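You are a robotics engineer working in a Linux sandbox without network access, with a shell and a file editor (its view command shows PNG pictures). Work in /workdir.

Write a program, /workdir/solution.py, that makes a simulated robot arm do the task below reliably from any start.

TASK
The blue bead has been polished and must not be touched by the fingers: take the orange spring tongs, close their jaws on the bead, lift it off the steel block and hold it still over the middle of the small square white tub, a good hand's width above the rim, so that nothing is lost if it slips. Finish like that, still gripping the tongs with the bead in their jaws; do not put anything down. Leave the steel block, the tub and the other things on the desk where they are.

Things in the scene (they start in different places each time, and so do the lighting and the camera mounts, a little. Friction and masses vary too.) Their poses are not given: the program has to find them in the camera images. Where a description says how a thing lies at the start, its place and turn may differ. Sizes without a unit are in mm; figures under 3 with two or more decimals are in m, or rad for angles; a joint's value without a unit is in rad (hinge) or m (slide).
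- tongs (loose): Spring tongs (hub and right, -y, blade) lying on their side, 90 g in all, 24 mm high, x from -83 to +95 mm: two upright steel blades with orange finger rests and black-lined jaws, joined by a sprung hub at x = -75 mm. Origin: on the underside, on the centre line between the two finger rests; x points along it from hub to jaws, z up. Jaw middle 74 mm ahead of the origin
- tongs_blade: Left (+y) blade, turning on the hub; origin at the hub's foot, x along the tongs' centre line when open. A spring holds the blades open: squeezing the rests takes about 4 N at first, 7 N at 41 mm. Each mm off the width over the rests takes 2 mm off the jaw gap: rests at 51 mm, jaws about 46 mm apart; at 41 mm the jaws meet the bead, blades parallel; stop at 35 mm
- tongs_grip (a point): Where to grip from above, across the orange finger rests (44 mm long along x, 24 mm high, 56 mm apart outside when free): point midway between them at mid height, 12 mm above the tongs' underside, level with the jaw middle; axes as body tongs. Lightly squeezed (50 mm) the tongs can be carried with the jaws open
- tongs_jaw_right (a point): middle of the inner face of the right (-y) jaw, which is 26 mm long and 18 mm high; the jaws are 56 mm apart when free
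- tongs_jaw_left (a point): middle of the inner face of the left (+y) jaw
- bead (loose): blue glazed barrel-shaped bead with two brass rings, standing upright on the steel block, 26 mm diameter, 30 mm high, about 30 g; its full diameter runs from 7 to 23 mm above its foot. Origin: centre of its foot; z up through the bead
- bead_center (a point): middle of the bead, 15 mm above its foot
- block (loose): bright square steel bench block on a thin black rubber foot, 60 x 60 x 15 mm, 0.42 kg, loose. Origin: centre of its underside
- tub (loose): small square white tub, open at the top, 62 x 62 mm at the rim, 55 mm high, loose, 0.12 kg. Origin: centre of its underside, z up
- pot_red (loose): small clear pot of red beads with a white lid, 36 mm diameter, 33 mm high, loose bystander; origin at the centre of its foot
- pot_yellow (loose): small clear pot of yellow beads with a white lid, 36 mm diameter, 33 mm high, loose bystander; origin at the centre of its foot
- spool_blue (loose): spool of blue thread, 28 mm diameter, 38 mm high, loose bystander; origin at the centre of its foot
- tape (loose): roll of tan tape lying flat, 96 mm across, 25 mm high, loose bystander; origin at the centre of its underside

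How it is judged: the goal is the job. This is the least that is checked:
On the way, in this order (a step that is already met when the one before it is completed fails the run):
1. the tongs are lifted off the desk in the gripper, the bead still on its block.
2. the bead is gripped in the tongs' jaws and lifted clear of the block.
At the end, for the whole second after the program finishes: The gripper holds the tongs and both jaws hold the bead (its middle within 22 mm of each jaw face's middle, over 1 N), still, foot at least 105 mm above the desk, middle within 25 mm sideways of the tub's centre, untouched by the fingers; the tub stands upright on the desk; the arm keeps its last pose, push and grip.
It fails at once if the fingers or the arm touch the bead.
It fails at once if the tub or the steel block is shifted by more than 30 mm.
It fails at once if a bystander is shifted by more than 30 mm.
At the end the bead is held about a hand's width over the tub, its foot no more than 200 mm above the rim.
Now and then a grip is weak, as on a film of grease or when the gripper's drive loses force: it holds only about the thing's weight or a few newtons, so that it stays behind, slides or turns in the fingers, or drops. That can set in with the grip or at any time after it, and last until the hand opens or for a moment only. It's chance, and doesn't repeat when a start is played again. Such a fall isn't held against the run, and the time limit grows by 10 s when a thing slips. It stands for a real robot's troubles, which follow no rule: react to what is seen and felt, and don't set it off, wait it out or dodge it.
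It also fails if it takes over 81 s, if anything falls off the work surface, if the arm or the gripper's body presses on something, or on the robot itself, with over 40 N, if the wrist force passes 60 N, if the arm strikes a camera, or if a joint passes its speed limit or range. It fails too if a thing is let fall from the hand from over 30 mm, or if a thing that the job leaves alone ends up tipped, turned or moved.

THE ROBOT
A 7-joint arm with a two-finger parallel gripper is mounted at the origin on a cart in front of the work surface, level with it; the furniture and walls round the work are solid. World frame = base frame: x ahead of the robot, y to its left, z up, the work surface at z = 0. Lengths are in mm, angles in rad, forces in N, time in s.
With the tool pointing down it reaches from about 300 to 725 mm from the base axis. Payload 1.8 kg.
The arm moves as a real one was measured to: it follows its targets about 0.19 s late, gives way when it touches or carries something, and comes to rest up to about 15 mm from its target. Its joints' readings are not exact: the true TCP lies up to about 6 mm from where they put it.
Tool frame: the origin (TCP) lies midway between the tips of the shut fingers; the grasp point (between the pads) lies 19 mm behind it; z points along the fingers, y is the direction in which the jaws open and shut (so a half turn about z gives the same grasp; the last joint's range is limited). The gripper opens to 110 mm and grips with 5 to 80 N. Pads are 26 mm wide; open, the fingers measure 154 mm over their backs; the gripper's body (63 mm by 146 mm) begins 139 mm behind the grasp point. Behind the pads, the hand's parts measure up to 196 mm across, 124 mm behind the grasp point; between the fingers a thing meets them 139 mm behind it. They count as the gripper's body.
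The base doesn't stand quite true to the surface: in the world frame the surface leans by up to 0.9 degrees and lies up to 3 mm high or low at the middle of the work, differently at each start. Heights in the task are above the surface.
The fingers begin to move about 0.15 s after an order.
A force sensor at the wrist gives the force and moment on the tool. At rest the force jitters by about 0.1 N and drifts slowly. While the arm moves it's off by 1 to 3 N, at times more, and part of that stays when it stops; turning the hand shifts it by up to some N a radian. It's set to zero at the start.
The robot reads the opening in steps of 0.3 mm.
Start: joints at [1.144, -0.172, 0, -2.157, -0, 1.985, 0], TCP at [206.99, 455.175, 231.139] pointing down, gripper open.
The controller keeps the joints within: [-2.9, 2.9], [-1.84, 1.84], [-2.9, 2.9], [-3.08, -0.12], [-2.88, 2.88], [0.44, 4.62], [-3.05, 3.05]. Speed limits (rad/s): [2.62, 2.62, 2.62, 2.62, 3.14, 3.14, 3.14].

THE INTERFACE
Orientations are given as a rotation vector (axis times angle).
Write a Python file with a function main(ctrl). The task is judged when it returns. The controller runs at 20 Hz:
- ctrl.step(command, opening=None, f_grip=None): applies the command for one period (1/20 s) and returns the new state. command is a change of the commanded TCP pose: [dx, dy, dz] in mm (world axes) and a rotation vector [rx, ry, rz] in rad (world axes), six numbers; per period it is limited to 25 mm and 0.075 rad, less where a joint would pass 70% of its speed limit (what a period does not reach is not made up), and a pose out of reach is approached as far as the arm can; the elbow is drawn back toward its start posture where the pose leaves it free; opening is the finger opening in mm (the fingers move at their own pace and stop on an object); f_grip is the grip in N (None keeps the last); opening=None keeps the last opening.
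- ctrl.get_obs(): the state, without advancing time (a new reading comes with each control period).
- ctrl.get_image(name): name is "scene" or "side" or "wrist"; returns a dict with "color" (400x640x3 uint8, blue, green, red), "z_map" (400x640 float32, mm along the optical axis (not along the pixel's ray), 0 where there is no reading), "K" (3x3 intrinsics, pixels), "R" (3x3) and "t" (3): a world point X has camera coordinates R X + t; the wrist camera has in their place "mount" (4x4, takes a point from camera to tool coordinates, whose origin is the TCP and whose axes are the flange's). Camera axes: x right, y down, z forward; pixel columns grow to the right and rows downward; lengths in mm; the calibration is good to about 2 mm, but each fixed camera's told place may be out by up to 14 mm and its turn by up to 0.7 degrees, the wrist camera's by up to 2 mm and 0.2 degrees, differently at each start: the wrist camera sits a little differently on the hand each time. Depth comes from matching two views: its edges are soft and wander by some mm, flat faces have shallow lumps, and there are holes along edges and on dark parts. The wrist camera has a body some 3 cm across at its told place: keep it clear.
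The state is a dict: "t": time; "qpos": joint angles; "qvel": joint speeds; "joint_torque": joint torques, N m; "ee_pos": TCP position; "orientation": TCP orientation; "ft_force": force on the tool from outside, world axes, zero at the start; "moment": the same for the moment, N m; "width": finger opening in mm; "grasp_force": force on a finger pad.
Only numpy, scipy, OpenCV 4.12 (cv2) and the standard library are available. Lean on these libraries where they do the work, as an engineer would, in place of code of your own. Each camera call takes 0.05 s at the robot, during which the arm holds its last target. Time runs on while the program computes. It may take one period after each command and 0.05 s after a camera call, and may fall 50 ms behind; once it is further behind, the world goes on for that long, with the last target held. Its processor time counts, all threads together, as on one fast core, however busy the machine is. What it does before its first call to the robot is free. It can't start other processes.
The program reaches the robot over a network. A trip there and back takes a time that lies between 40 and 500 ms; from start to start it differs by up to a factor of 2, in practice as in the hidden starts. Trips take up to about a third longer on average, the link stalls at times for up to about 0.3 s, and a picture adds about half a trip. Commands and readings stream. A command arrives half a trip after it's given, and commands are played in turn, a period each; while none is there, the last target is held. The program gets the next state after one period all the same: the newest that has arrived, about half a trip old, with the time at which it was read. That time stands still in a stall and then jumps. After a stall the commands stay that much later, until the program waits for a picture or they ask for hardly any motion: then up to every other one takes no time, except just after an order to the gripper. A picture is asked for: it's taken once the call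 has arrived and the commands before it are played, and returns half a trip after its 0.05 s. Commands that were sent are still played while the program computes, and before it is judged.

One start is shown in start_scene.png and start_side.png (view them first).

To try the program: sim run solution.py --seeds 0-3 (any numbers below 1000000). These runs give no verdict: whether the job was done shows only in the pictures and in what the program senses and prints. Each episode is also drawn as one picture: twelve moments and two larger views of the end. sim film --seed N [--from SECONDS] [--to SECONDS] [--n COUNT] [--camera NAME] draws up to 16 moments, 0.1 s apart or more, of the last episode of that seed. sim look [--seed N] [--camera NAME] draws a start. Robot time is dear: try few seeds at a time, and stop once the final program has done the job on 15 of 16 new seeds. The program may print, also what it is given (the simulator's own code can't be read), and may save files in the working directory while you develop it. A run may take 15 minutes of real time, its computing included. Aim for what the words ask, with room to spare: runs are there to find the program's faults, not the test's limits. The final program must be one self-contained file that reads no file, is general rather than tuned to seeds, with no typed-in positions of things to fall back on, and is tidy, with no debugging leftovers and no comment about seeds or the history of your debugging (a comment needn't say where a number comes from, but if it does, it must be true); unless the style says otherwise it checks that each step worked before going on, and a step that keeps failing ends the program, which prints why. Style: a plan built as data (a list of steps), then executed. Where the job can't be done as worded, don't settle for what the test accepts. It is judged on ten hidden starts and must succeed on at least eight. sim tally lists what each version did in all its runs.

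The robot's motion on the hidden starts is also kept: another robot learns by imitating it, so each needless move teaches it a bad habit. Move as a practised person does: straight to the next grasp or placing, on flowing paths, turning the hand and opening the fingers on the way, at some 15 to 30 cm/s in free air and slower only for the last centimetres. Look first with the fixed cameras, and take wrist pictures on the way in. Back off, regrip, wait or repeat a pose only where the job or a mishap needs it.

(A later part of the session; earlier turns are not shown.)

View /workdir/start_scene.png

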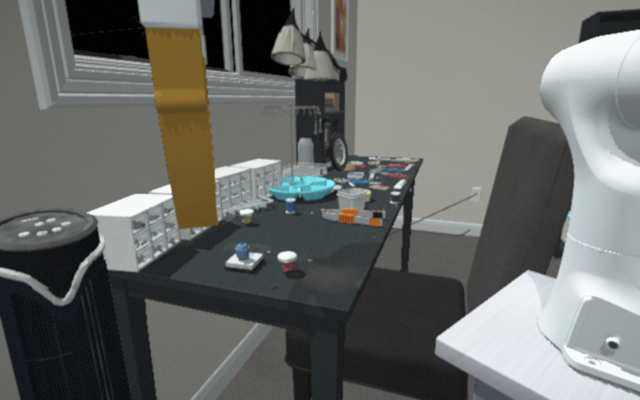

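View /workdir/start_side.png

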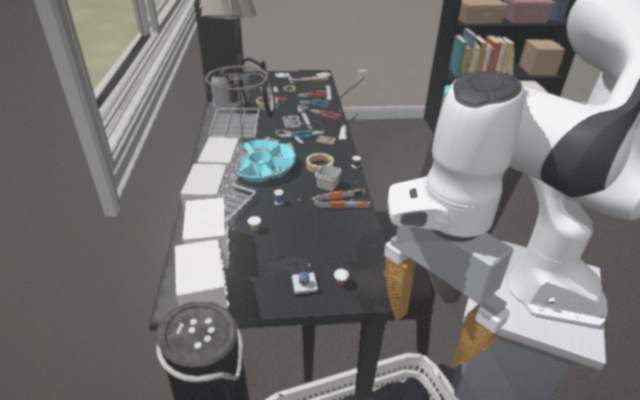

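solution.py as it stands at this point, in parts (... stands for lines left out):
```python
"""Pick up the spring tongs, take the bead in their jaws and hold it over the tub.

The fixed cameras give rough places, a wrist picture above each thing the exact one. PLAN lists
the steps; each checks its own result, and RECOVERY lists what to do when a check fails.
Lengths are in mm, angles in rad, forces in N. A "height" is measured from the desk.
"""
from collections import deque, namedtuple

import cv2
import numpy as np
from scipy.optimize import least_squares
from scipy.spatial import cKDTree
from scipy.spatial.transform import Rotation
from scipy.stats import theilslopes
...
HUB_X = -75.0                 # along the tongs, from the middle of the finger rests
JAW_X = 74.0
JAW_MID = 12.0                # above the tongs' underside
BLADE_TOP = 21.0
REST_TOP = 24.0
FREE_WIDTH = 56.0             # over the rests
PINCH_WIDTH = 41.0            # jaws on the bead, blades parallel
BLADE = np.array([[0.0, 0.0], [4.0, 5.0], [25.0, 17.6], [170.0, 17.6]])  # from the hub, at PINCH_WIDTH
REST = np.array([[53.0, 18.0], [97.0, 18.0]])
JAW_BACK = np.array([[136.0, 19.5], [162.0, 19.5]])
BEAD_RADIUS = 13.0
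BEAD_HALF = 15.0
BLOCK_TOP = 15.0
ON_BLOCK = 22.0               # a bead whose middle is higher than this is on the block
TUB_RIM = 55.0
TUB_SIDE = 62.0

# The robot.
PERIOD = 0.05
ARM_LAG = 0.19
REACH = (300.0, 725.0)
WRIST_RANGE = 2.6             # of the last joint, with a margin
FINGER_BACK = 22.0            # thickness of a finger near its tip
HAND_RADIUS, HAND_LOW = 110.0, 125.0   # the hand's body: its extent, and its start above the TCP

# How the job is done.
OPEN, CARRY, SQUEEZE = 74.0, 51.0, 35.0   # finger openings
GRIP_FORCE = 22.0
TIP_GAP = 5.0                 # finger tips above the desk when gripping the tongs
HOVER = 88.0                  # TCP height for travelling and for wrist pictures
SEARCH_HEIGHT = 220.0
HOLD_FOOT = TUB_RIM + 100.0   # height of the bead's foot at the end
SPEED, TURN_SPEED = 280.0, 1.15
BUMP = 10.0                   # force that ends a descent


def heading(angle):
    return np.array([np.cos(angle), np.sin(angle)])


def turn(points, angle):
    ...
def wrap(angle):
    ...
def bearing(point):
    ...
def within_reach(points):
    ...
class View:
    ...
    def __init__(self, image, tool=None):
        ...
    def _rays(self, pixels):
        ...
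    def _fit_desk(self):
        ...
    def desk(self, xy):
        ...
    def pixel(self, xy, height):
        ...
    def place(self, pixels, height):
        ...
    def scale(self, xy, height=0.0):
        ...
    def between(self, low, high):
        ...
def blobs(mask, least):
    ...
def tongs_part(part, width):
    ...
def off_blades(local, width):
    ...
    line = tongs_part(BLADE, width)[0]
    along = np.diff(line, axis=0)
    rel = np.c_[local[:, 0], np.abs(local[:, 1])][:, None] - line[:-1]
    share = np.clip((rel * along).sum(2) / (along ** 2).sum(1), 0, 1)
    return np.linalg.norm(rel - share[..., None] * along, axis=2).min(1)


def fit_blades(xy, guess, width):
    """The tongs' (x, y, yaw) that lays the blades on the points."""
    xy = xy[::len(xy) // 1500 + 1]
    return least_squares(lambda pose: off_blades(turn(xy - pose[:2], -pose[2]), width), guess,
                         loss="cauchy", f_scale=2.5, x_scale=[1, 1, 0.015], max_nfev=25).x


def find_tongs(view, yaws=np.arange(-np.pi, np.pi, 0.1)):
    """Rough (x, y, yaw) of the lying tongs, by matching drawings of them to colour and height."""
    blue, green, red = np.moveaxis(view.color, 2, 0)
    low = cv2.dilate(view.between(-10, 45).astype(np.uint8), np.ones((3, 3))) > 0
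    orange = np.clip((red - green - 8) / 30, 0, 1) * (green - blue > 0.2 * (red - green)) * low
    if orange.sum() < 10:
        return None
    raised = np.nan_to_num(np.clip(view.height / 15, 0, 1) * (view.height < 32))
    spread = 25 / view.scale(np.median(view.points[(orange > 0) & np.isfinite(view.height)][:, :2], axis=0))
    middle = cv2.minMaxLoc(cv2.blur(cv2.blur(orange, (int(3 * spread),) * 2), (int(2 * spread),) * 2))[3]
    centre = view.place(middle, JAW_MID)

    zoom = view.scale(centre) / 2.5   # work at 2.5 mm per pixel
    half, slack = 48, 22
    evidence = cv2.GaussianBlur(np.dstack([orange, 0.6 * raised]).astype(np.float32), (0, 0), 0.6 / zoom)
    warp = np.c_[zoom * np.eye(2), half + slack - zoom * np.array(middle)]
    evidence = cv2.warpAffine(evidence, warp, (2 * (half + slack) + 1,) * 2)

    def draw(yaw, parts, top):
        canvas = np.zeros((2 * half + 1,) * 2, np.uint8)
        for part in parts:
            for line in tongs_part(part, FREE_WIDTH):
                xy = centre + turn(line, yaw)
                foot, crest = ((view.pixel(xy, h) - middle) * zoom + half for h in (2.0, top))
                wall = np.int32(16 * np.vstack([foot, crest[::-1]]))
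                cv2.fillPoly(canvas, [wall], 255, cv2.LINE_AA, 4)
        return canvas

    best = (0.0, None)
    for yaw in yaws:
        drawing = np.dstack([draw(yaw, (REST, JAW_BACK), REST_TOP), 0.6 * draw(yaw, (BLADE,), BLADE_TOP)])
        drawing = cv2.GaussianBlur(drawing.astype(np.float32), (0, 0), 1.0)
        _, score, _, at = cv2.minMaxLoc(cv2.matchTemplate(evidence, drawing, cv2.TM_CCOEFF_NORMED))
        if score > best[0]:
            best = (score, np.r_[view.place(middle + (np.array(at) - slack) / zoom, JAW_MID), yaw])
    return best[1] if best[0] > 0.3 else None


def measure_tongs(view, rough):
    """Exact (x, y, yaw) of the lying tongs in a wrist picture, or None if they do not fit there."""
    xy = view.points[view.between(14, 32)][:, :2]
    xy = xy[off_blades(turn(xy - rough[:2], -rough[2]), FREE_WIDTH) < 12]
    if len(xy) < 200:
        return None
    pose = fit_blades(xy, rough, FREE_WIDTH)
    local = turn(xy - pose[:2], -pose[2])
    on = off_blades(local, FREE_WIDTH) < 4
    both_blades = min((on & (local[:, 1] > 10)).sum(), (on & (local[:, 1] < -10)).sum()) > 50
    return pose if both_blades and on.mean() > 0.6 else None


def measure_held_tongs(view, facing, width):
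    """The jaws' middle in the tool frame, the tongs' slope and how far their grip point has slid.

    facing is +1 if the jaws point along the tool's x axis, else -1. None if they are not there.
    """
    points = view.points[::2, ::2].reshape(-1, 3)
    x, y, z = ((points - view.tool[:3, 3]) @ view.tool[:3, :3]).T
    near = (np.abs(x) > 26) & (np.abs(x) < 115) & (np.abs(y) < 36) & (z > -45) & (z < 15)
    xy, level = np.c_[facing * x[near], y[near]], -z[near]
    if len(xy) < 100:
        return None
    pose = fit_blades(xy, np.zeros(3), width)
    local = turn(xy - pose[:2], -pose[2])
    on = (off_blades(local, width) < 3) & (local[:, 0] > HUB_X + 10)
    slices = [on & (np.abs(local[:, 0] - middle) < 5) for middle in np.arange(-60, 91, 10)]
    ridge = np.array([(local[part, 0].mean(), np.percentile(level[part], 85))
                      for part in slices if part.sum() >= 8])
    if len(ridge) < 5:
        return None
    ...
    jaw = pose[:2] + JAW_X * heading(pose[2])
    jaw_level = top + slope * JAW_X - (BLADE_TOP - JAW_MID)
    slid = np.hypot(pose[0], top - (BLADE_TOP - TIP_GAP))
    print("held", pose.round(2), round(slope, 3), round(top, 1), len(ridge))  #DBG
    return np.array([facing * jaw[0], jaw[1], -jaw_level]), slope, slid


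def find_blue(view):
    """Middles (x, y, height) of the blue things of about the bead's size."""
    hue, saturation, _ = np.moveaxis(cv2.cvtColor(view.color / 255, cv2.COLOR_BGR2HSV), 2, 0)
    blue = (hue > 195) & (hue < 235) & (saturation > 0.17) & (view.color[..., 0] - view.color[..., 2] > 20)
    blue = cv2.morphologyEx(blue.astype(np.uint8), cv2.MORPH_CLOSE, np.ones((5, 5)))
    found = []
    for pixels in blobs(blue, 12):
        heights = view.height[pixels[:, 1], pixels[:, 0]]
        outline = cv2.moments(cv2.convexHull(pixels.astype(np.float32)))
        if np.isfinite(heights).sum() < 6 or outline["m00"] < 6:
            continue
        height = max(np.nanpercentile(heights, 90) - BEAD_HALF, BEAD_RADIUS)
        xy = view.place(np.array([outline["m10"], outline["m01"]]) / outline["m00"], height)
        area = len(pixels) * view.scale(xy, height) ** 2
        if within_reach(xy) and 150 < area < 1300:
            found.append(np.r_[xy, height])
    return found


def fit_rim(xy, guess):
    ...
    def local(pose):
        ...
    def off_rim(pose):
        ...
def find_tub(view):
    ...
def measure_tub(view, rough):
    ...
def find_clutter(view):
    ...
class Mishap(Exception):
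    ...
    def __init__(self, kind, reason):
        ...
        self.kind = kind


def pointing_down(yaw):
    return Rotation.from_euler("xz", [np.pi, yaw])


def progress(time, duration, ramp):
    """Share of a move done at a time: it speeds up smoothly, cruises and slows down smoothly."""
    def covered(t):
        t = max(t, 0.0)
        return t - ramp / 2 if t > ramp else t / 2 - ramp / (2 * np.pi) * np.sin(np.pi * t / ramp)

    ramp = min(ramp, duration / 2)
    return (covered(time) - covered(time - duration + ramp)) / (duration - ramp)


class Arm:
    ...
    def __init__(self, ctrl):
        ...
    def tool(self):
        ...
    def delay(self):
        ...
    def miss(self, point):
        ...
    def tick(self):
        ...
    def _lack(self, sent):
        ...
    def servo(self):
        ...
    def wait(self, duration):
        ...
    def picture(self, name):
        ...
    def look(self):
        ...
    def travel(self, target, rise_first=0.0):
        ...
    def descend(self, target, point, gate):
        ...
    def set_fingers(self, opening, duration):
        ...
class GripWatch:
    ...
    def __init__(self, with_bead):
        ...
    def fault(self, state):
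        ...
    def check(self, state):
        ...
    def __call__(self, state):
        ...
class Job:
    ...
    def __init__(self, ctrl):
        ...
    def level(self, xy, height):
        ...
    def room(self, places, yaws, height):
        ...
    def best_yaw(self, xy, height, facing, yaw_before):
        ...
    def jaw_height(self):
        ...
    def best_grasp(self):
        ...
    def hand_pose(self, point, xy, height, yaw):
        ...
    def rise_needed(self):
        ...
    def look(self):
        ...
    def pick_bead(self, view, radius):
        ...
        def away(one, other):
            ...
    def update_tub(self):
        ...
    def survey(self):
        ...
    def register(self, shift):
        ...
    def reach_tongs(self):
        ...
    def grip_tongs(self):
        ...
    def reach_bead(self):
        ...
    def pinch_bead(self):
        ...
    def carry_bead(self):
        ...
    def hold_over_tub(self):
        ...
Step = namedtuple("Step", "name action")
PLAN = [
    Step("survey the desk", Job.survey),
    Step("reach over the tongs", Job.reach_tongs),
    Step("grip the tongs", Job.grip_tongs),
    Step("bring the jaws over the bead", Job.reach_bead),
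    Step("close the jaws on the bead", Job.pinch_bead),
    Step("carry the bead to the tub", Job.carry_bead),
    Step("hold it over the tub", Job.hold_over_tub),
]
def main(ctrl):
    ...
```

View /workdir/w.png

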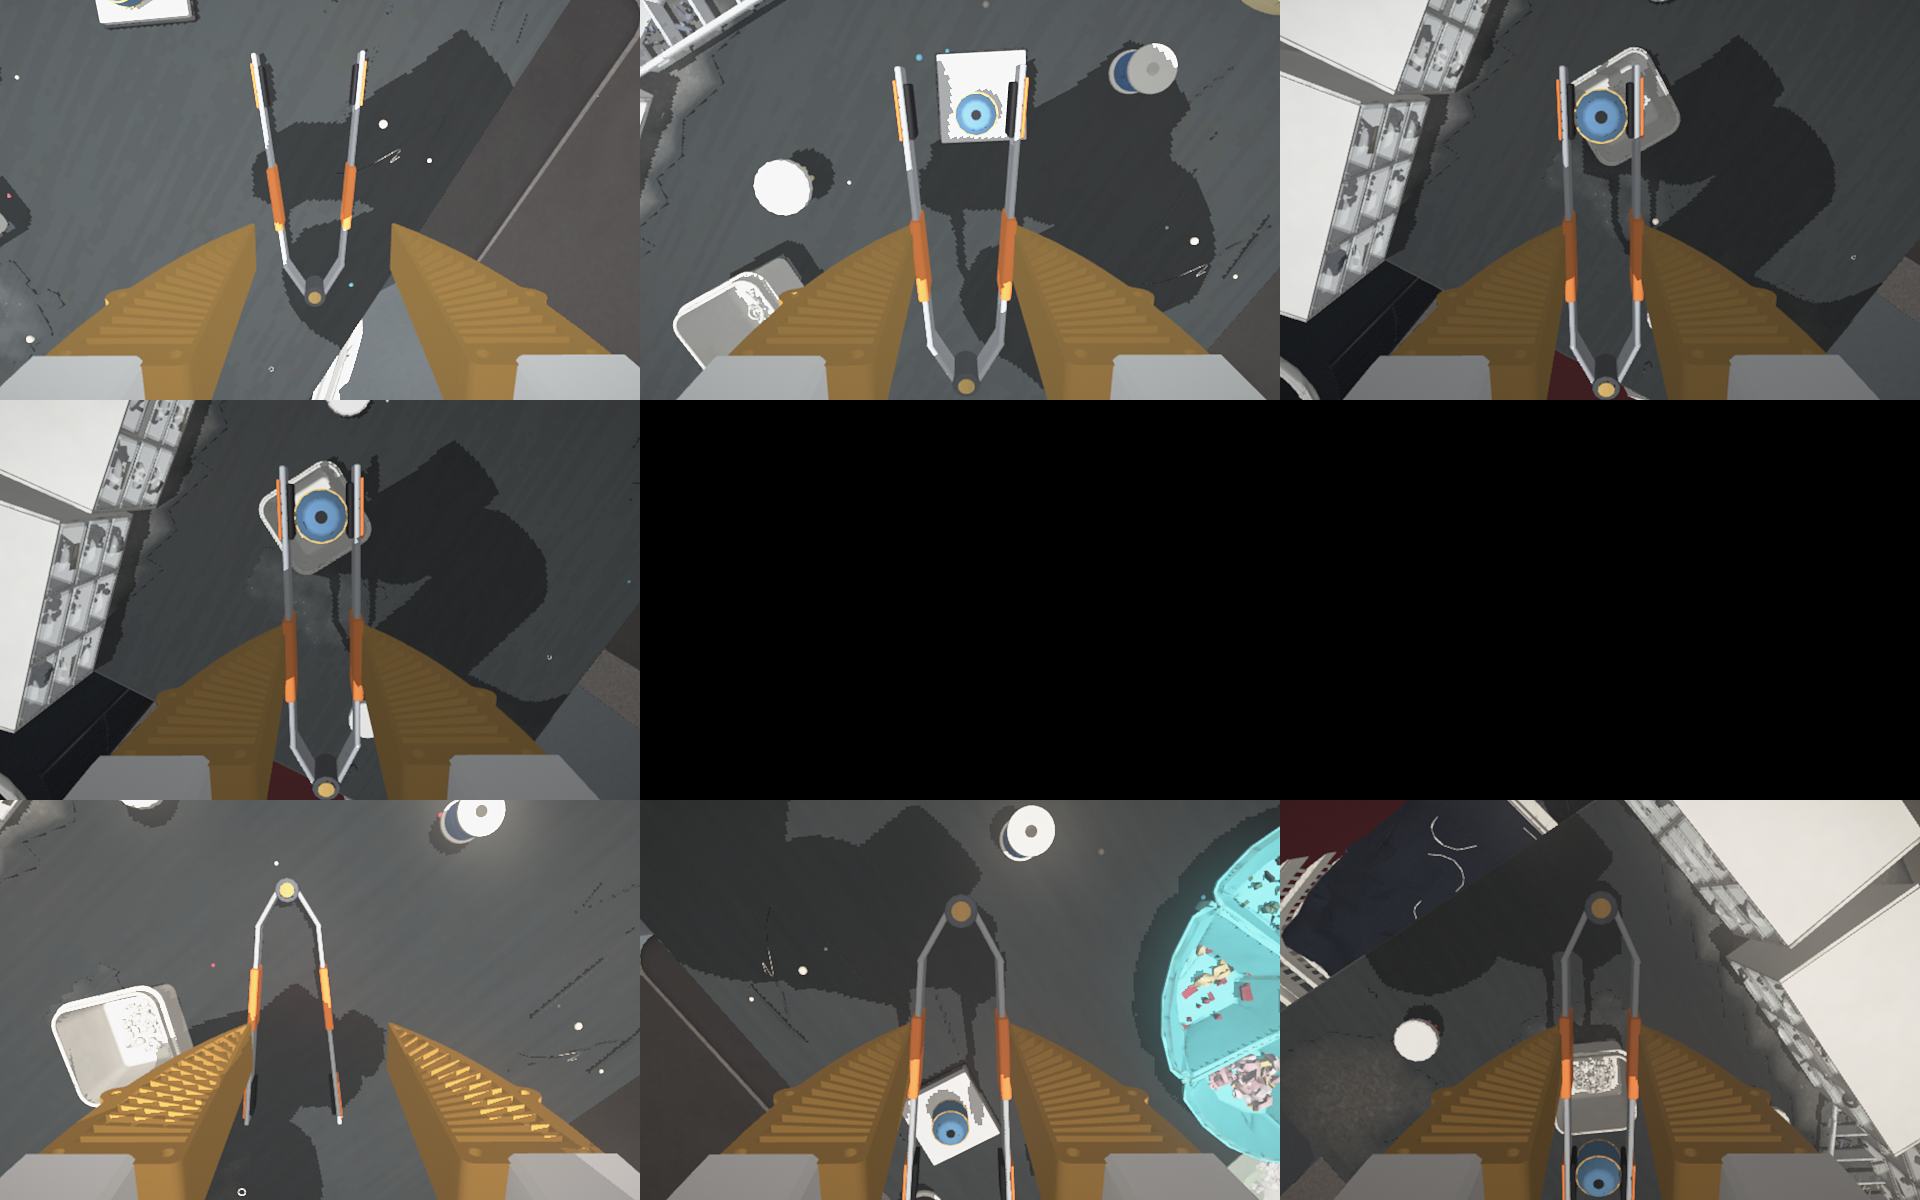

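```bash
cd /workdir; python3 - <<'E'
s=open('solution.py').read()
a=s.index('def fit_blades'); b=s.index('def find_tongs')
s=s[:a]+'''def fit_tongs(xy, level, guess, width):
    """Lay the blades on points of a wrist picture; None if they do not fit.

    Gives the tongs' (x, y, yaw), their underside's level at the rests, and their slope to the jaws.
    """
    if len(xy) < 100:
        return None
    some = xy[::len(xy) // 1000 + 1]
    pose = least_squares(lambda pose: off_blades(turn(some - pose[:2], -pose[2]), width), guess,
                         loss="cauchy", f_scale=2.5, x_scale=[1, 1, 0.015], max_nfev=25).x
    local = turn(xy - pose[:2], -pose[2])
    on = off_blades(local, width) < 3
    stations = np.r_[-60:-25:10, 30:91:10]   # the bare blades, on both sides of the rests
    slices = [on & (np.abs(local[:, 0] - x) < 5) for x in stations]
    ridge = np.array([(local[part, 0].mean(), np.percentile(level[part], 85))
                      for part in slices if part.sum() >= 8])
    fewest = min((on & (local[:, 1] > 10)).sum(), (on & (local[:, 1] < -10)).sum())
    if len(ridge) < 5 or fewest < 30 or on.mean() < 0.35:
        return None
    slope, top = theilslopes(ridge[:, 1], ridge[:, 0], method="joint")[:2]
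    print("fit", pose.round(2), round(top - BLADE_TOP, 1), round(slope, 3), len(ridge), fewest, on.mean().round(2))  #DBG
    return pose, top - BLADE_TOP, slope


'''+s[b:]
s=s.replace("view.between(-10, 45)","view.between(-10, 50)").replace("(view.height < 32))","(view.height < 42))")
a=s.index('def measure_tongs'); b=s.index('def find_blue')
s=s[:a]+'''def measure_tongs(view, rough):
    """fit_tongs for tongs that lie about at a rough pose, in the world frame with heights as levels."""
    raised = view.between(BLOCK_TOP + 2, 50)
    xy, height = view.points[raised][:, :2], view.height[raised]
    near = off_blades(turn(xy - rough[:2], -rough[2]), FREE_WIDTH) < 10
    return fit_tongs(xy[near], height[near], rough, FREE_WIDTH)


def measure_held_tongs(view, facing, width):
    """The jaws' middle in the tool frame, or None unless the tongs sit squarely in the fingers.

    facing is +1 if the jaws point along the tool's x axis, else -1.
    """
    points = view.points[::2, ::2].reshape(-1, 3)
    x, y, z = ((points - view.tool[:3, 3]) @ view.tool[:3, :3]).T
    near = (np.abs(x) > 26) & (np.abs(x) < 115) & (np.abs(y) < 36) & (z > -45) & (z < 15)
    fit = fit_tongs(np.c_[facing * x[near], y[near]], -z[near], np.zeros(3), width)
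    if fit is None:
        return None
    pose, underside, slope = fit
    if abs(slope) > 0.08 or abs(pose[0]) > 14 or abs(underside + TIP_GAP) > 7:
        return None
    jaw = pose[:2] + JAW_X * heading(pose[2])
    return np.array([facing * jaw[0], jaw[1], -(underside + slope * JAW_X + JAW_MID)])


'''+s[b:]
s=s.replace("HOVER = 88.0                  # TCP height for travelling and for wrist pictures\n","CLEAR, HOVER, CRUISE = 60.0, 82.0, 108.0   # TCP heights: to set off sideways, to look, to travel\n")
s=s[:s.index('def progress')]+'''def ease(span, start=0.4, stop=0.7):
    """Shares of a smooth move, one per period. span is the time it would take at full speed."""
    def ramp(seconds):
        count = round(seconds * shrink / PERIOD)
        return np.sin((np.arange(count) + 0.5) / count * np.pi / 2) ** 2

    shrink = np.clip(np.sqrt(2 * span / (start + stop)), 0.35, 1.0)
    cruise = max(int(np.ceil((span - shrink * (start + stop) / 2) / PERIOD)), 0)
    speed = np.r_[ramp(start), np.ones(cruise), ramp(stop)[::-1]]
    return np.cumsum(speed) / speed.sum()


def share_at(shares, index):
    return 0.0 if index < 0 else shares[min(index, len(shares) - 1)]


class Arm:
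    """Moves the downward-pointing hand, and trims away the error with which the arm comes to rest."""

    def __init__(self, ctrl):
        self.ctrl = ctrl
        self.state = ctrl.get_obs()
        self.fresh = True   # whether the state is newer than the one before
        self.goal = np.r_[self.state["ee_pos"], bearing(self.tool[:3, 0])]   # x, y, z, yaw
        self.trim = np.zeros(6)
        self.sent = (self.goal[:3].copy(), pointing_down(self.goal[3]))
        self.history = deque([(self.goal.copy(), self.sent)] * 40, maxlen=40)
        self.trips = []     # measured times of a trip over the network and back
        self.opening = self.state["width"]
        self.watch = None   # called with every new state; may raise Mishap

    @property
    def tool(self):
        pose = np.eye(4)
        pose[:3, :3] = Rotation.from_rotvec(self.state["orientation"]).as_matrix()
        pose[:3, 3] = self.state["ee_pos"]
        return pose

    @property
    def delay(self):
        """Time from giving a command to reading its effect."""
        return ARM_LAG + np.clip(np.median(self.trips), 0.04, 0.7)

    def miss(self, target, point):
        """How far a point of the tool frame is from where a hand pose puts it, in that pose's axes."""
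        tool = self.tool
        offset = tool[:3, :3] @ point + tool[:3, 3] - target[:3]
        return pointing_down(target[3]).inv().apply(offset) - point

    def tick(self):
        """One control period toward the goal."""
        position = self.goal[:3] + self.trim[:3]
        rotation = Rotation.from_rotvec(self.trim[3:]) * pointing_down(self.goal[3])
        command = np.r_[position - self.sent[0], (rotation * self.sent[1].inv()).as_rotvec()]
        self.sent = (position, rotation)
        self.history.append((self.goal.copy(), self.sent))
        before, self.state = self.state, self.ctrl.step(command, self.opening, GRIP_FORCE)
        self.fresh = self.state["t"] > before["t"]
        if self.fresh and self.watch:
            self.watch(self.state)

    def shortfall(self, sent):
        """By how much the arm falls short of a pose that was sent."""
        turned = sent[1] * Rotation.from_rotvec(self.state["orientation"]).inv()
        most = np.repeat([18.0, 0.05], 3)
        return np.clip(np.r_[sent[0] - self.state["ee_pos"], turned.as_rotvec()], -most, most)

    def servo(self):
        """One period, with the trim adapting along the axes on which the goal was at rest."""
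        back = round(self.delay / PERIOD) + 1
        if self.fresh:
            moved = np.ptp([self.history[-k][0] for k in range(back - 2, back + 4)], axis=0)
            quiet = np.repeat([np.hypot(*moved[:2]) < 5, moved[2] < 2, moved[3] < 0.03], [2, 1, 3])
            self.trim += 0.14 * quiet * (self.shortfall(self.history[-back][1]) - self.trim)
        self.tick()

    def wait(self, duration):
        for _ in range(round(duration / PERIOD)):
            self.tick()

    def picture(self, name):
        before = self.ctrl.get_obs()["t"]
        image = self.ctrl.get_image(name)
        self.state = self.ctrl.get_obs()
        if before > 0:   # a picture takes its own period and one and a half trips
            self.trips.append((self.state["t"] - before - PERIOD) / 1.5)
        self.history.extend([self.history[-1]] * 40)
        return View(image, self.tool if name == "wrist" else None)

    def travel(self, target, clear, cruise=-np.inf, keep_trim=True):
        """One flowing move to (x, y, z, yaw), setting off sideways only above z = clear.

        It arches up to z = cruise and ends going down. That leaves the joints' friction acting as
        it will in the descent that follows, so the trim measured in between holds for it.
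        """
        start, way, trim = self.goal.copy(), target - self.goal, self.trim.copy()
        distance = np.hypot(*way[:2])
        top = max(start[2], target[2], min(cruise, target[2] + distance / 2))
        rise, sink = top - start[2], top - target[2]
        up = ease(rise / (0.75 * SPEED), stop=0.45)
        across = ease(max(distance / SPEED, abs(way[3]) / TURN_SPEED))
        down = ease(sink / (0.4 * SPEED), stop=0.45)
        set_off = int(np.sum(start[2] + rise * up < min(clear, top - 1)))
        sink_from = max(set_off + len(across) + 5 - len(down), len(up) - 6, 0)
        for k in range(max(len(up), set_off + len(across), sink_from + len(down) if sink > 0 else 0)):
            self.goal = start + share_at(across, k - set_off) * way
            self.goal[2] = start[2] + share_at(up, k) * rise - share_at(down, k - sink_from) * sink
            if not keep_trim:
                self.trim = trim * (1 - share_at(across, k - set_off))
            self.tick()

    def descend(self, target, point, gate):
        """Come down to (x, y, z, yaw), going below z = gate only once a tool point is lined up.

        Starts from rest. Returns whether it got there without meeting anything.
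        """
        start, way = self.goal.copy(), target - self.goal
        retrim = self.shortfall(self.sent) - self.trim
        across = ease(max(np.hypot(*way[:2]) / 120, abs(way[3]) / 0.8, 0.1), stop=0.4)
        push = self.state["ft_force"][2]
        speed, lined_up, down_for = 0.0, False, 0.0
        for k in range(round(6 / PERIOD)):
            self.goal[[0, 1, 3]] = (start + share_at(across, k) * way)[[0, 1, 3]]
            self.trim += (share_at(across, k) - share_at(across, k - 1)) * retrim
            along, aside, below = np.abs(self.miss(target, point))
            lined_up = lined_up or (along < 7 and aside < 4 and self.goal[2] < gate + 20)
            left = max(self.goal[2] - (target[2] if lined_up else gate), 0.0)
            limit = 70 if self.goal[2] < target[2] + 25 else 140
            speed = min(speed + 400 * PERIOD, max(limit, speed - 400 * PERIOD), np.sqrt(500 * left))
            self.goal[2] -= min(speed * PERIOD, left)
            if lined_up and left == 0:
                down_for += PERIOD
                if below < (2.5 if down_for < 1.5 else 5) and along < 7 and aside < 5:
                    return True
            if self.state["ft_force"][2] - push > BUMP:
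                break
            self.servo()
        return False

    def nudge(self, shift):
        """Shift the resting hand by a little, and see that it gets there."""
        start, trim = np.r_[self.state["ee_pos"], self.goal[3]], self.shortfall(self.sent)
        self.trim = np.r_[self.sent[0] - start[:3], self.trim[3:]]
        self.goal = start
        self.history.extend([(start.copy(), self.sent)] * 40)
        for share in ease(np.linalg.norm(shift) / 120, stop=0.4):
            self.goal = start + share * np.r_[shift, 0.0]
            self.tick()
        for _ in range(round(2 / PERIOD)):
            if np.linalg.norm(self.miss(self.goal, np.zeros(3))) < 6:
                break
            self.servo()

    def set_fingers(self, opening, duration):
        """Move the fingers gently, and return once they are there or press on something."""
        for width in np.linspace(self.state["width"], opening, round(duration / PERIOD) + 1)[1:]:
            self.opening = width
            self.tick()
        closing = opening < self.state["width"]
        deadline = self.state["t"] + self.delay + 0.8
        while self.state["t"] < deadline and abs(self.state["width"] - opening) > 1.0:
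            if closing and self.state["grasp_force"] > 0.85 * GRIP_FORCE:
                break
            self.tick()


# ---------------------------------------------------------------------------------- the job

class GripWatch:
    """Raises a Mishap when the fingers' readings stay wrong for what they should be holding."""

    def __init__(self, widest=np.inf, with_bead=False):
        self.widest, self.with_bead, self.bad = widest, with_bead, 0

    def fault(self, state):
        width = state["width"]
        if state["grasp_force"] < 0.3 and width < FREE_WIDTH - 1:
            return Mishap("tongs lost", "the tongs are not in the fingers")
        if width > self.widest:
            return Mishap("loose grip", f"the fingers give way to the tongs' spring ({width:.1f} mm)")
        if self.with_bead and width < SQUEEZE + 1.5:
            return Mishap("bead lost", "the jaws are empty")
        return None

    def check(self, state):
        fault = self.fault(state)
        if fault:
            raise fault

    def __call__(self, state):
        self.bad = self.bad + 1 if self.fault(state) else 0
        if self.bad >= 3:
            self.check(state)


def apart(one, other):
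    return np.linalg.norm(one[:2] - other[:2])


class Job:
    """What is known of the scene, and the steps that PLAN and RECOVERY are made of."""

    def __init__(self, ctrl):
        self.arm = Arm(ctrl)
        self.home = self.arm.goal.copy()
        self.tongs = self.bead = self.tub = None   # (x, y, yaw), (x, y, height), (x, y)
        self.tongs_height = 0.0     # of their underside at the rests
        self.bead_astray = False    # the bead may no longer be where it was seen
        self.decoys = []            # blue things that are not the bead
        self.clutter = None         # (x, y, height) of all that stands on the desk but the tongs
        self.shift = None           # the fixed camera's error, as found at the tongs
        self.free_spot = None       # where the tongs lay at first
        self.view = None            # the latest wrist picture
        self.facing = 1
        self.jaw = None             # the jaws' middle in the tool frame

    # -- planning

    def level(self, xy, height):
        """World z of a height above the desk."""
        return height + (self.view.desk(xy[:2]) if self.view else 0.0)

    def room(self, places, yaws, height):
        """Free distance round the tongs and the hand, for places of the rests and the tongs' yaws."""
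        blade = tongs_part(BLADE, CARRY)[0]
        x = np.linspace(blade[0, 0], blade[-1, 0], 12)
        half = np.vstack([np.c_[x, np.interp(x, *blade.T)], [[HUB_X - 8, 0]],
                          [[dx, CARRY / 2 + FINGER_BACK] for dx in (-13, 13)]])
        outline = np.vstack([half, half * [1, -1]])
        from_bead = np.linalg.norm(self.clutter[:, :2] - self.bead[:2], axis=1)
        its_block = (from_bead < 35) | (from_bead < 62) & (self.clutter[:, 2] < self.bead[2] - 4)
        others = self.clutter[~its_block] if self.bead[2] > ON_BLOCK else self.clutter
        low = cKDTree(others[others[:, 2] > height - 4, :2])
        tall = cKDTree(others[others[:, 2] > height + HAND_LOW, :2])
        outlines = np.array([place + turn(outline, yaw) for place, yaw in zip(places, yaws)])
        return np.minimum(low.query(outlines)[0].min(1), tall.query(places)[0] - HAND_RADIUS)

    def best_yaw(self, xy, height, facing, yaw_before):
        """The hand's yaw that puts the jaws at xy and a height with room and little turning; its cost."""
        yaws = yaw_before + np.radians(np.arange(-270, 271, 6))
        tongs_yaws = yaws + (facing < 0) * np.pi
        places = xy - JAW_X * heading(tongs_yaws).T
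        radius = np.linalg.norm(places, axis=1)
        cost = (np.abs(yaws - yaw_before)
                + 6 * (np.maximum(28 - self.room(places, tongs_yaws, height - JAW_MID), 0) / 20) ** 2
                + (np.maximum(radius - (REACH[1] - 40), 0) / 20) ** 2
                + (np.maximum(REACH[0] + 80 - radius, 0) / 20) ** 2
                + 100 * (np.abs(bearing(places) - yaws) > WRIST_RANGE))
        return yaws[cost.argmin()], cost.min()

    def jaw_height(self):
        """Height for the jaws' middle at the bead: a little high, to clear what it stands on."""
        return max(self.bead[2] + 2.0, JAW_MID + 4.0)

    def best_grasp(self):
        """The hand's yaw on the tongs for which the whole job needs the least turning."""
        options = []
        for half_turns in range(-3, 4):
            yaw, facing = self.tongs[2] + half_turns * np.pi, -1 if half_turns % 2 else 1
            if abs(bearing(self.tongs) - yaw) < WRIST_RANGE:
                at_bead, bead_cost = self.best_yaw(self.bead[:2], self.jaw_height(), facing, yaw)
                tub_cost = self.best_yaw(self.tub, HOLD_HEIGHT, facing, at_bead)[1]
                options.append((abs(yaw - self.arm.goal[3]) + bead_cost + tub_cost, yaw))
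        return min(options)[1]

    def hand_pose(self, point, xy, height, yaw):
        """The hand's (x, y, z, yaw) that puts a point of the tool frame at xy and a height."""
        return np.r_[np.r_[xy[:2], self.level(xy, height)] - pointing_down(yaw).apply(point), yaw]

    def move_over(self, xy, yaw, height=HOVER, point=TCP):
        """Travel over all that stands on the desk, to bring a tool point above xy."""
        target = self.hand_pose(point * [1, 1, 0], xy, height, yaw)
        self.arm.travel(target, self.level(self.arm.goal, CLEAR), self.level(xy, CRUISE))

    # -- looking

    def look(self):
        """A wrist picture at the end of a move, once the arm has caught up."""
        self.arm.wait(SETTLE)
        self.view = self.arm.picture("wrist")
        return self.view

    def pick_bead(self, view, radius, shift=0.0):
        """The blue thing on the desk or the block that is nearest to the bead's last known place."""
        found = [np.r_[thing[:2] + shift, thing[2]] for thing in find_blue(view) if thing[2] < TUB_RIM]
        found = [thing for thing in found if apart(thing, self.bead) < radius
                 and (thing[2] > ON_BLOCK or all(apart(thing, decoy) > 30 for decoy in self.decoys))]
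        return min(found, key=lambda thing: apart(thing, self.bead), default=None)

    def update_tub(self):
        tub = measure_tub(self.view, self.tub)
        if tub is not None:
            self.tub = tub

    def register(self, shift):
        """Correct what the fixed camera gave by its error."""
        self.shift = shift
        for thing in (self.tub, self.bead, self.clutter, *self.decoys):
            thing[..., :2] += shift

    def search_views(self):
        """Pictures in which to look for a lost thing, each with its error, for ever more effort."""
        shift = 0.0 if self.shift is None else self.shift
        here = self.arm.goal.copy()
        self.move_over(here, here[3], max(HOVER, here[2] - self.level(here, 0.0)))
        yield self.look(), 0.0
        yield self.arm.picture("side"), shift
        yield self.arm.picture("scene"), 0.0
        self.move_over(here, here[3], SEARCH_HEIGHT)
        yield self.look(), 0.0
        self.arm.travel(self.home, self.level(here, CLEAR))
        yield self.arm.picture("side"), shift
        yield self.arm.picture("scene"), 0.0

    # -- the steps of the plan

    def survey(self):
        for camera in ("side", "scene"):
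            view = self.arm.picture(camera)
            blue = sorted(find_blue(view), key=lambda thing: -thing[2])
            if self.tongs is None:
                self.tongs = find_tongs(view)
            if self.tub is None:
                self.tub = find_tub(view)
            if self.bead is None and blue and blue[0][2] > BEAD_HALF + 3:
                middle = BLOCK_TOP + BEAD_HALF
                self.bead = np.r_[view.place(view.pixel(blue[0][:2], blue[0][2]), middle), middle]
                self.decoys = blue[1:]
            if self.clutter is None:
                self.clutter = find_clutter(view)
            missing = [name for name in ("tongs", "bead", "tub") if getattr(self, name) is None]
            if not missing:
                local = turn(self.clutter[:, :2] - self.tongs[:2], -self.tongs[2])
                self.clutter = self.clutter[(off_blades(local, FREE_WIDTH) > 22) | (self.clutter[:, 2] > 30)]
                return
        raise Mishap("unseen", "cannot see the " + " or the ".join(missing))

    def reach_tongs(self):
        self.arm.opening = OPEN
        self.move_over(self.tongs, self.best_grasp())
        view = self.look()
        rough = find_tongs(view, self.tongs[2] + np.add.outer([0, np.pi], np.linspace(-0.3, 0.3, 7)).ravel())
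        fit = None if rough is None else measure_tongs(view, rough)
        if fit is None:
            raise Mishap("tongs lost", "the tongs are not under the hand")
        print("tongs", self.tongs.round(2), rough.round(2))  #DBG
        if self.shift is None:
            self.register(fit[0][:2] - self.tongs[:2])
            self.free_spot = fit[0]
        self.tongs, self.tongs_height = fit[0], fit[1] if fit[1] > 3 else 0.0
        self.update_tub()

    def grip_tongs(self):
        arm = self.arm
        along, aside = np.abs(turn(self.bead[:2] - self.tongs[:2], -self.tongs[2]))
        if along < 16 + BEAD_RADIUS and aside < OPEN / 2 + FINGER_BACK + BEAD_RADIUS:
            raise Mishap("hopeless", "the bead lies so near the rests that the fingers would touch it")
        yaw = arm.goal[3] + wrap(2 * (self.tongs[2] - arm.goal[3])) / 2
        self.facing = 1 if np.cos(yaw - self.tongs[2]) > 0 else -1
        target = self.hand_pose(TCP, self.tongs, self.tongs_height + TIP_GAP, yaw)
        if not arm.descend(target, TCP, target[2] + REST_TOP + 3):
            raise Mishap("tongs lost", "the fingers did not get down beside the rests")
        arm.set_fingers(CARRY, 0.3)
        self.jaw = np.array([self.facing * JAW_X, 0.0, TIP_GAP - JAW_MID])
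        arm.watch = GripWatch(CARRY + 2.5)
        arm.watch.check(arm.state)

    def reach_bead(self):
        arm = self.arm
        for _ in range(3):
            yaw = self.best_yaw(self.bead[:2], self.jaw_height(), self.facing, arm.goal[3])[0]
            self.move_over(self.bead, yaw, point=self.jaw)
            view = self.look()
            jaw = measure_held_tongs(view, self.facing, arm.state["width"])
            if jaw is None:
                raise Mishap("loose grip", "the tongs have slid or turned in the fingers")
            bead = self.pick_bead(view, 60)
            if bead is None:
                break
            print("bead", self.bead.round(1), bead.round(1), "jaw", jaw.round(1))  #DBG
            self.jaw, self.bead = jaw, bead
            self.update_tub()
            along, aside, _ = np.abs(arm.miss(self.hand_pose(jaw, bead, bead[2], yaw), jaw))
            if along < 30 and aside < 17:   # else a jaw may be hiding part of it
                return
        self.bead_astray = True
        raise Mishap("bead lost", "the bead is not under the jaws")

    def pinch_bead(self):
        arm = self.arm
        target = self.hand_pose(self.jaw, self.bead, self.jaw_height(), arm.goal[3])
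        if not arm.descend(target, self.jaw, target[2] + BEAD_HALF + JAW_MID + 2):
            raise Mishap("bead lost", "the jaws did not get down beside the bead")
        arm.watch = GripWatch()
        arm.set_fingers(SQUEEZE, 0.45)
        arm.watch = GripWatch(PINCH_WIDTH + 5, with_bead=True)
        arm.watch.check(arm.state)

    def carry_bead(self):
        arm = self.arm
        self.bead_astray = True
        yaw = self.best_yaw(self.tub, HOLD_HEIGHT, self.facing, arm.goal[3])[0]
        target = self.hand_pose(self.jaw, self.tub, HOLD_HEIGHT, yaw)
        arm.travel(target, self.level(arm.goal, CLEAR + 15), keep_trim=False)

    def hold_over_tub(self):
        arm, seat = self.arm, self.jaw
        for _ in range(4):
            view = self.look()
            self.update_tub()
            held = [thing for thing in find_blue(view) if thing[2] > TUB_RIM]
            if not held:
                raise Mishap("loose grip", "the bead does not show in the jaws")
            bead = held[0]
            before = seat
            seat = (np.r_[bead[:2], self.level(bead, bead[2])] - view.tool[:3, 3]) @ view.tool[:3, :3]
            settled = np.linalg.norm(seat - before) < (10 if before is self.jaw else 1.5)
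            error = np.r_[self.tub - bead[:2], HOLD_HEIGHT - bead[2]]
            print("final", (seat - before).round(1), error.round(1))  #DBG
            if np.hypot(*error[:2]) > 12 or abs(error[2]) > 20:
                arm.nudge(error)
            elif settled:
                arm.wait(0.2)
                return
            else:
                arm.wait(0.3)
        raise Mishap("loose grip", "the bead does not keep still over the tub")

    # -- the steps of recovery

    def open_hand(self):
        self.arm.watch = None
        self.arm.set_fingers(OPEN, 0.6)

    def open_jaws(self):
        self.arm.watch = GripWatch()
        self.arm.set_fingers(CARRY, 0.3)
        self.arm.watch = GripWatch(CARRY + 2.5)

    def lay_tongs_down(self):
        """Back to where they lay at first, with the bead if they have it. The desk levels them."""
        arm, spot = self.arm, self.free_spot
        with_bead = arm.opening == SQUEEZE and SQUEEZE + 1.5 < arm.state["width"] < PINCH_WIDTH + 5
        arm.watch = GripWatch()
        yaw = bearing(spot) + wrap(spot[2] + (self.facing < 0) * np.pi - bearing(spot))
        if abs(yaw - bearing(spot)) > WRIST_RANGE:
            spot = spot + [0, 0, np.pi]
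            yaw = bearing(spot) + wrap(yaw + np.pi - bearing(spot))
        target = self.hand_pose(TCP, spot, TIP_GAP + (5 if with_bead else 0), yaw)
        if apart(arm.goal, spot) > 15 or abs(arm.goal[3] - yaw) > 0.2:
            self.move_over(spot, yaw, max(HOVER, arm.goal[2] - self.level(spot, 0.0)))
        arm.wait(SETTLE + arm.delay)
        arm.descend(target, TCP, target[2] + 30)
        self.tongs = spot
        if with_bead:
            self.bead = np.r_[spot[:2] + JAW_X * heading(spot[2]), BEAD_HALF]

    def search_tongs(self):
        for view, shift in self.search_views():
            tongs = find_tongs(view)
            if tongs is not None and (view.tool is None or measure_tongs(view, tongs)):
                self.tongs = np.r_[tongs[:2] + shift, tongs[2]]
                return
        raise Mishap("hopeless", "the tongs are nowhere to be seen")

    def search_bead(self):
        if not self.bead_astray:
            return
        for view, shift in self.search_views():
            bead = self.pick_bead(view, np.inf, shift)
            if bead is None:
                continue
            if apart(bead, self.tub) < TUB_SIDE / 2:
                raise Mishap("hopeless", "the bead has fallen into the tub, where the jaws cannot reach it")
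            self.bead, self.bead_astray = bead, False
            return
        raise Mishap("hopeless", "the bead is nowhere to be seen")


Step = namedtuple("Step", "name action")

FROM_BEAD = [
    Step("bring the jaws over the bead", Job.reach_bead),
    Step("close the jaws on the bead", Job.pinch_bead),
    Step("carry the bead to the tub", Job.carry_bead),
    Step("hold it over the tub", Job.hold_over_tub),
]
FROM_TONGS = [
    Step("reach over the tongs", Job.reach_tongs),
    Step("grip the tongs", Job.grip_tongs),
    *FROM_BEAD,
]
PLAN = [Step("survey the desk", Job.survey), *FROM_TONGS]

# The steps that replace the rest of the plan after each kind of mishap.
OPEN_HAND = Step("open the hand", Job.open_hand)
SEARCH_BEAD = Step("know where the bead is", Job.search_bead)
RECOVERY = {
    "unseen": PLAN,
    "tongs lost": [OPEN_HAND, Step("find the tongs", Job.search_tongs), SEARCH_BEAD, *FROM_TONGS],
    "loose grip": [Step("lay the tongs down", Job.lay_tongs_down), OPEN_HAND, SEARCH_BEAD, *FROM_TONGS],
    "bead lost": [Step("open the jaws", Job.open_jaws), SEARCH_BEAD, *FROM_BEAD],
}
RETRIES = 3   # for each step


def main(ctrl):
    job = Job(ctrl)
    steps, failures = deque(PLAN), Counter()
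    while steps:
        step = steps.popleft()
        try:
            step.action(job)
            print(f"{job.arm.state['t']:5.1f} s  {step.name}: done")
        except Mishap as mishap:
            print(f"{job.arm.state['t']:5.1f} s  {step.name}: {mishap}")
            failures[step.name] += 1
            if mishap.kind not in RECOVERY or failures[step.name] > RETRIES:
                print(f"Giving up: {mishap}.")
                return
            steps = deque(RECOVERY[mishap.kind])
'''
s=s.replace("import deque,","import Counter, deque,")
s=s.replace("HOLD_FOOT = TUB_RIM + 100.0   # height of the bead's foot at the end\n","HOLD_HEIGHT = TUB_RIM + 100.0 + BEAD_HALF   # of the bead's middle at the end\n")
s=s.replace("BUMP = 10.0 ","SETTLE = 0.3                  # from the end of a move until the arm is still enough for a picture\nBUMP = 10.0 ")
s=s.replace("REACH = (300.0, 725.0)\n","REACH = (300.0, 725.0)\nTCP = np.zeros(3)             # as a point of the tool frame\n")
s=s.replace("start, trim = np.r_[self.state[\"ee_pos\"], self.goal[3]], self.shortfall(self.sent)","start = np.r_[self.state[\"ee_pos\"], self.goal[3]]").replace("self.goal, np.zeros(3))","self.goal, TCP)")
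open('solution.py','w').write(s)
E
cat solution.py wrap.txt > dev.py; sim run dev.py --seeds 10,11,13,23
```

```text
seed 10: ran (16.51 s, 0.33 s of it while the program computed)
  peaks (forces smoothed over 0.04 s; joint_speed as a share of its limit): {'wrist_N': 2.54, 'joint_speed': 0.32}
  printed:
      0.3 s  survey the desk: done
    fit [646.94  27.07  -1.13] -0.5 0.012 11 1010 0.88
    tongs [646.06  38.32  -1.14] [647.23  24.78  -1.14]
    tub [534.3  79.9] 1.0 [ 1.8 -6.9]
      4.4 s  reach over the tongs: done
      7.1 s  grip the tongs: done
    fit [-3.29 -0.07  0.01] -7.1 0.021 11 309 0.78
    bead [ 641.5 -199.9   30. ] [ 640.  -199.1   30.6] jaw [-70.7   0.4  -6.5]
      9.8 s  bring the jaws over the bead: done
     11.8 s  close the jaws on the bead: done
     13.9 s  carry the bead to the tub: done
    tub [537.2  80.1] 0.5625 [2.9 0.2]
    final [-1.  -0.2  0.8] [-2.6  0.7  9.2]
     14.9 s  hold it over the tub: done
    d/r_548685_18561.pkl
seed 11: ran (16.31 s, 0.31 s of it while the program computed)
  peaks (forces smoothed over 0.04 s; joint_speed as a share of its limit): {'wrist_N': 2.64, 'joint_speed': 0.25}
  printed:
      0.3 s  survey the desk: done
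    fit [634.43 -55.52  -2.55] -0.5 0.011 11 976 0.88
    tongs [646.85 -52.71  -2.54] [631.99 -55.95  -2.54]
    tub [ 618.8 -183.3] 0.3125 [0.8 8.7]
      4.3 s  reach over the tongs: done
      6.9 s  grip the tongs: done
    fit [0.4  2.16 0.02] -6.8 0.014 11 300 0.81
    bead [663.8 157.1  30. ] [663.6 159.1  30.3] jaw [-74.4   3.9  -6.3]
      9.8 s  bring the jaws over the bead: done
     11.7 s  close the jaws on the bead: done
     13.9 s  carry the bead to the tub: done
    tub [ 617.4 -192.6] 0.625 [-0.6 -0.6]
    final [ 1.1 -0.1  2.6] [0.  1.7 1.6]
     14.8 s  hold it over the tub: done
    d/r_563784_18562.pkl
seed 13: ran (17.27 s, 0.31 s of it while the program computed)
  peaks (forces smoothed over 0.04 s; joint_speed as a share of its limit): {'wrist_N': 2.6, 'joint_speed': 0.19}
  printed:
      0.2 s  survey the desk: done
    fit [5.5786e+02 4.9170e+01 2.7000e-01] -0.1 0.01 11 1410 0.87
    tongs [5.4532e+02 5.0810e+01 2.6000e-01] [5.5708e+02 4.9550e+01 2.6000e-01]
    tub [635.  181.5] 0.5625 [-4.4 -3.7]
      3.8 s  reach over the tongs: done
      6.1 s  grip the tongs: done
    fit [-2.79  2.29  0.01] -7.6 0.025 11 431 0.75
    bead [ 658.8 -273.1   30. ] [ 654.9 -271.8   31.1] jaw [71.2  2.7 -6.2]
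      9.2 s  bring the jaws over the bead: done
     11.0 s  close the jaws on the bead: done
     13.6 s  carry the bead to the tub: done
    tub [642.  178.2] 0.75 [ 2.6 -7.1]
    final [-4.7  0.2  2.8] [ 9.9 -7.  10.2]
    tub [639.8 181. ] 0.8125 [-2.2  2.8]
    final [ 0.  -0.  -0.1] [-4.5  2.  -0.4]
     15.8 s  hold it over the tub: done
    d/r_561942_18562.pkl
seed 23: ran (17.57 s, 0.32 s of it while the program computed)
  peaks (forces smoothed over 0.04 s; joint_speed as a share of its limit): {'wrist_N': 2.51, 'joint_speed': 0.22}
  printed:
      0.4 s  survey the desk: done
    fit [617.98  78.64   0.76] -0.1 0.008 11 1366 0.88
    tongs [614.79  74.94   0.76] [615.75  77.16   0.76]
    tub [551.8 187.8] 1.0 [-1.3 -0.4]
      4.2 s  reach over the tongs: done
      6.7 s  grip the tongs: done
    fit [-3.06  1.43  0.02] -6.2 0.018 11 444 0.74
    bead [ 630.2 -144.7   30. ] [ 622.8 -144.9   31.3] jaw [70.9  2.5 -7.1]
     10.0 s  bring the jaws over the bead: done
     12.7 s  close the jaws on the bead: done
     14.9 s  carry the bead to the tub: done
    tub [554.6 186.7] 0.875 [ 2.8 -1.1]
    final [-0.5  0.   2.3] [ 0.  -2.4  9.7]
     16.0 s  hold it over the tub: done
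    d/r_529834_18561.pkl
seed 10 drawn, picture: /workdir/pics/film_19_10.png
seed 11 drawn, picture: /workdir/pics/film_19_11.png
seed 13 drawn, picture: /workdir/pics/film_19_13.png
seed 23 drawn, picture: /workdir/pics/film_19_23.png
4 run
```

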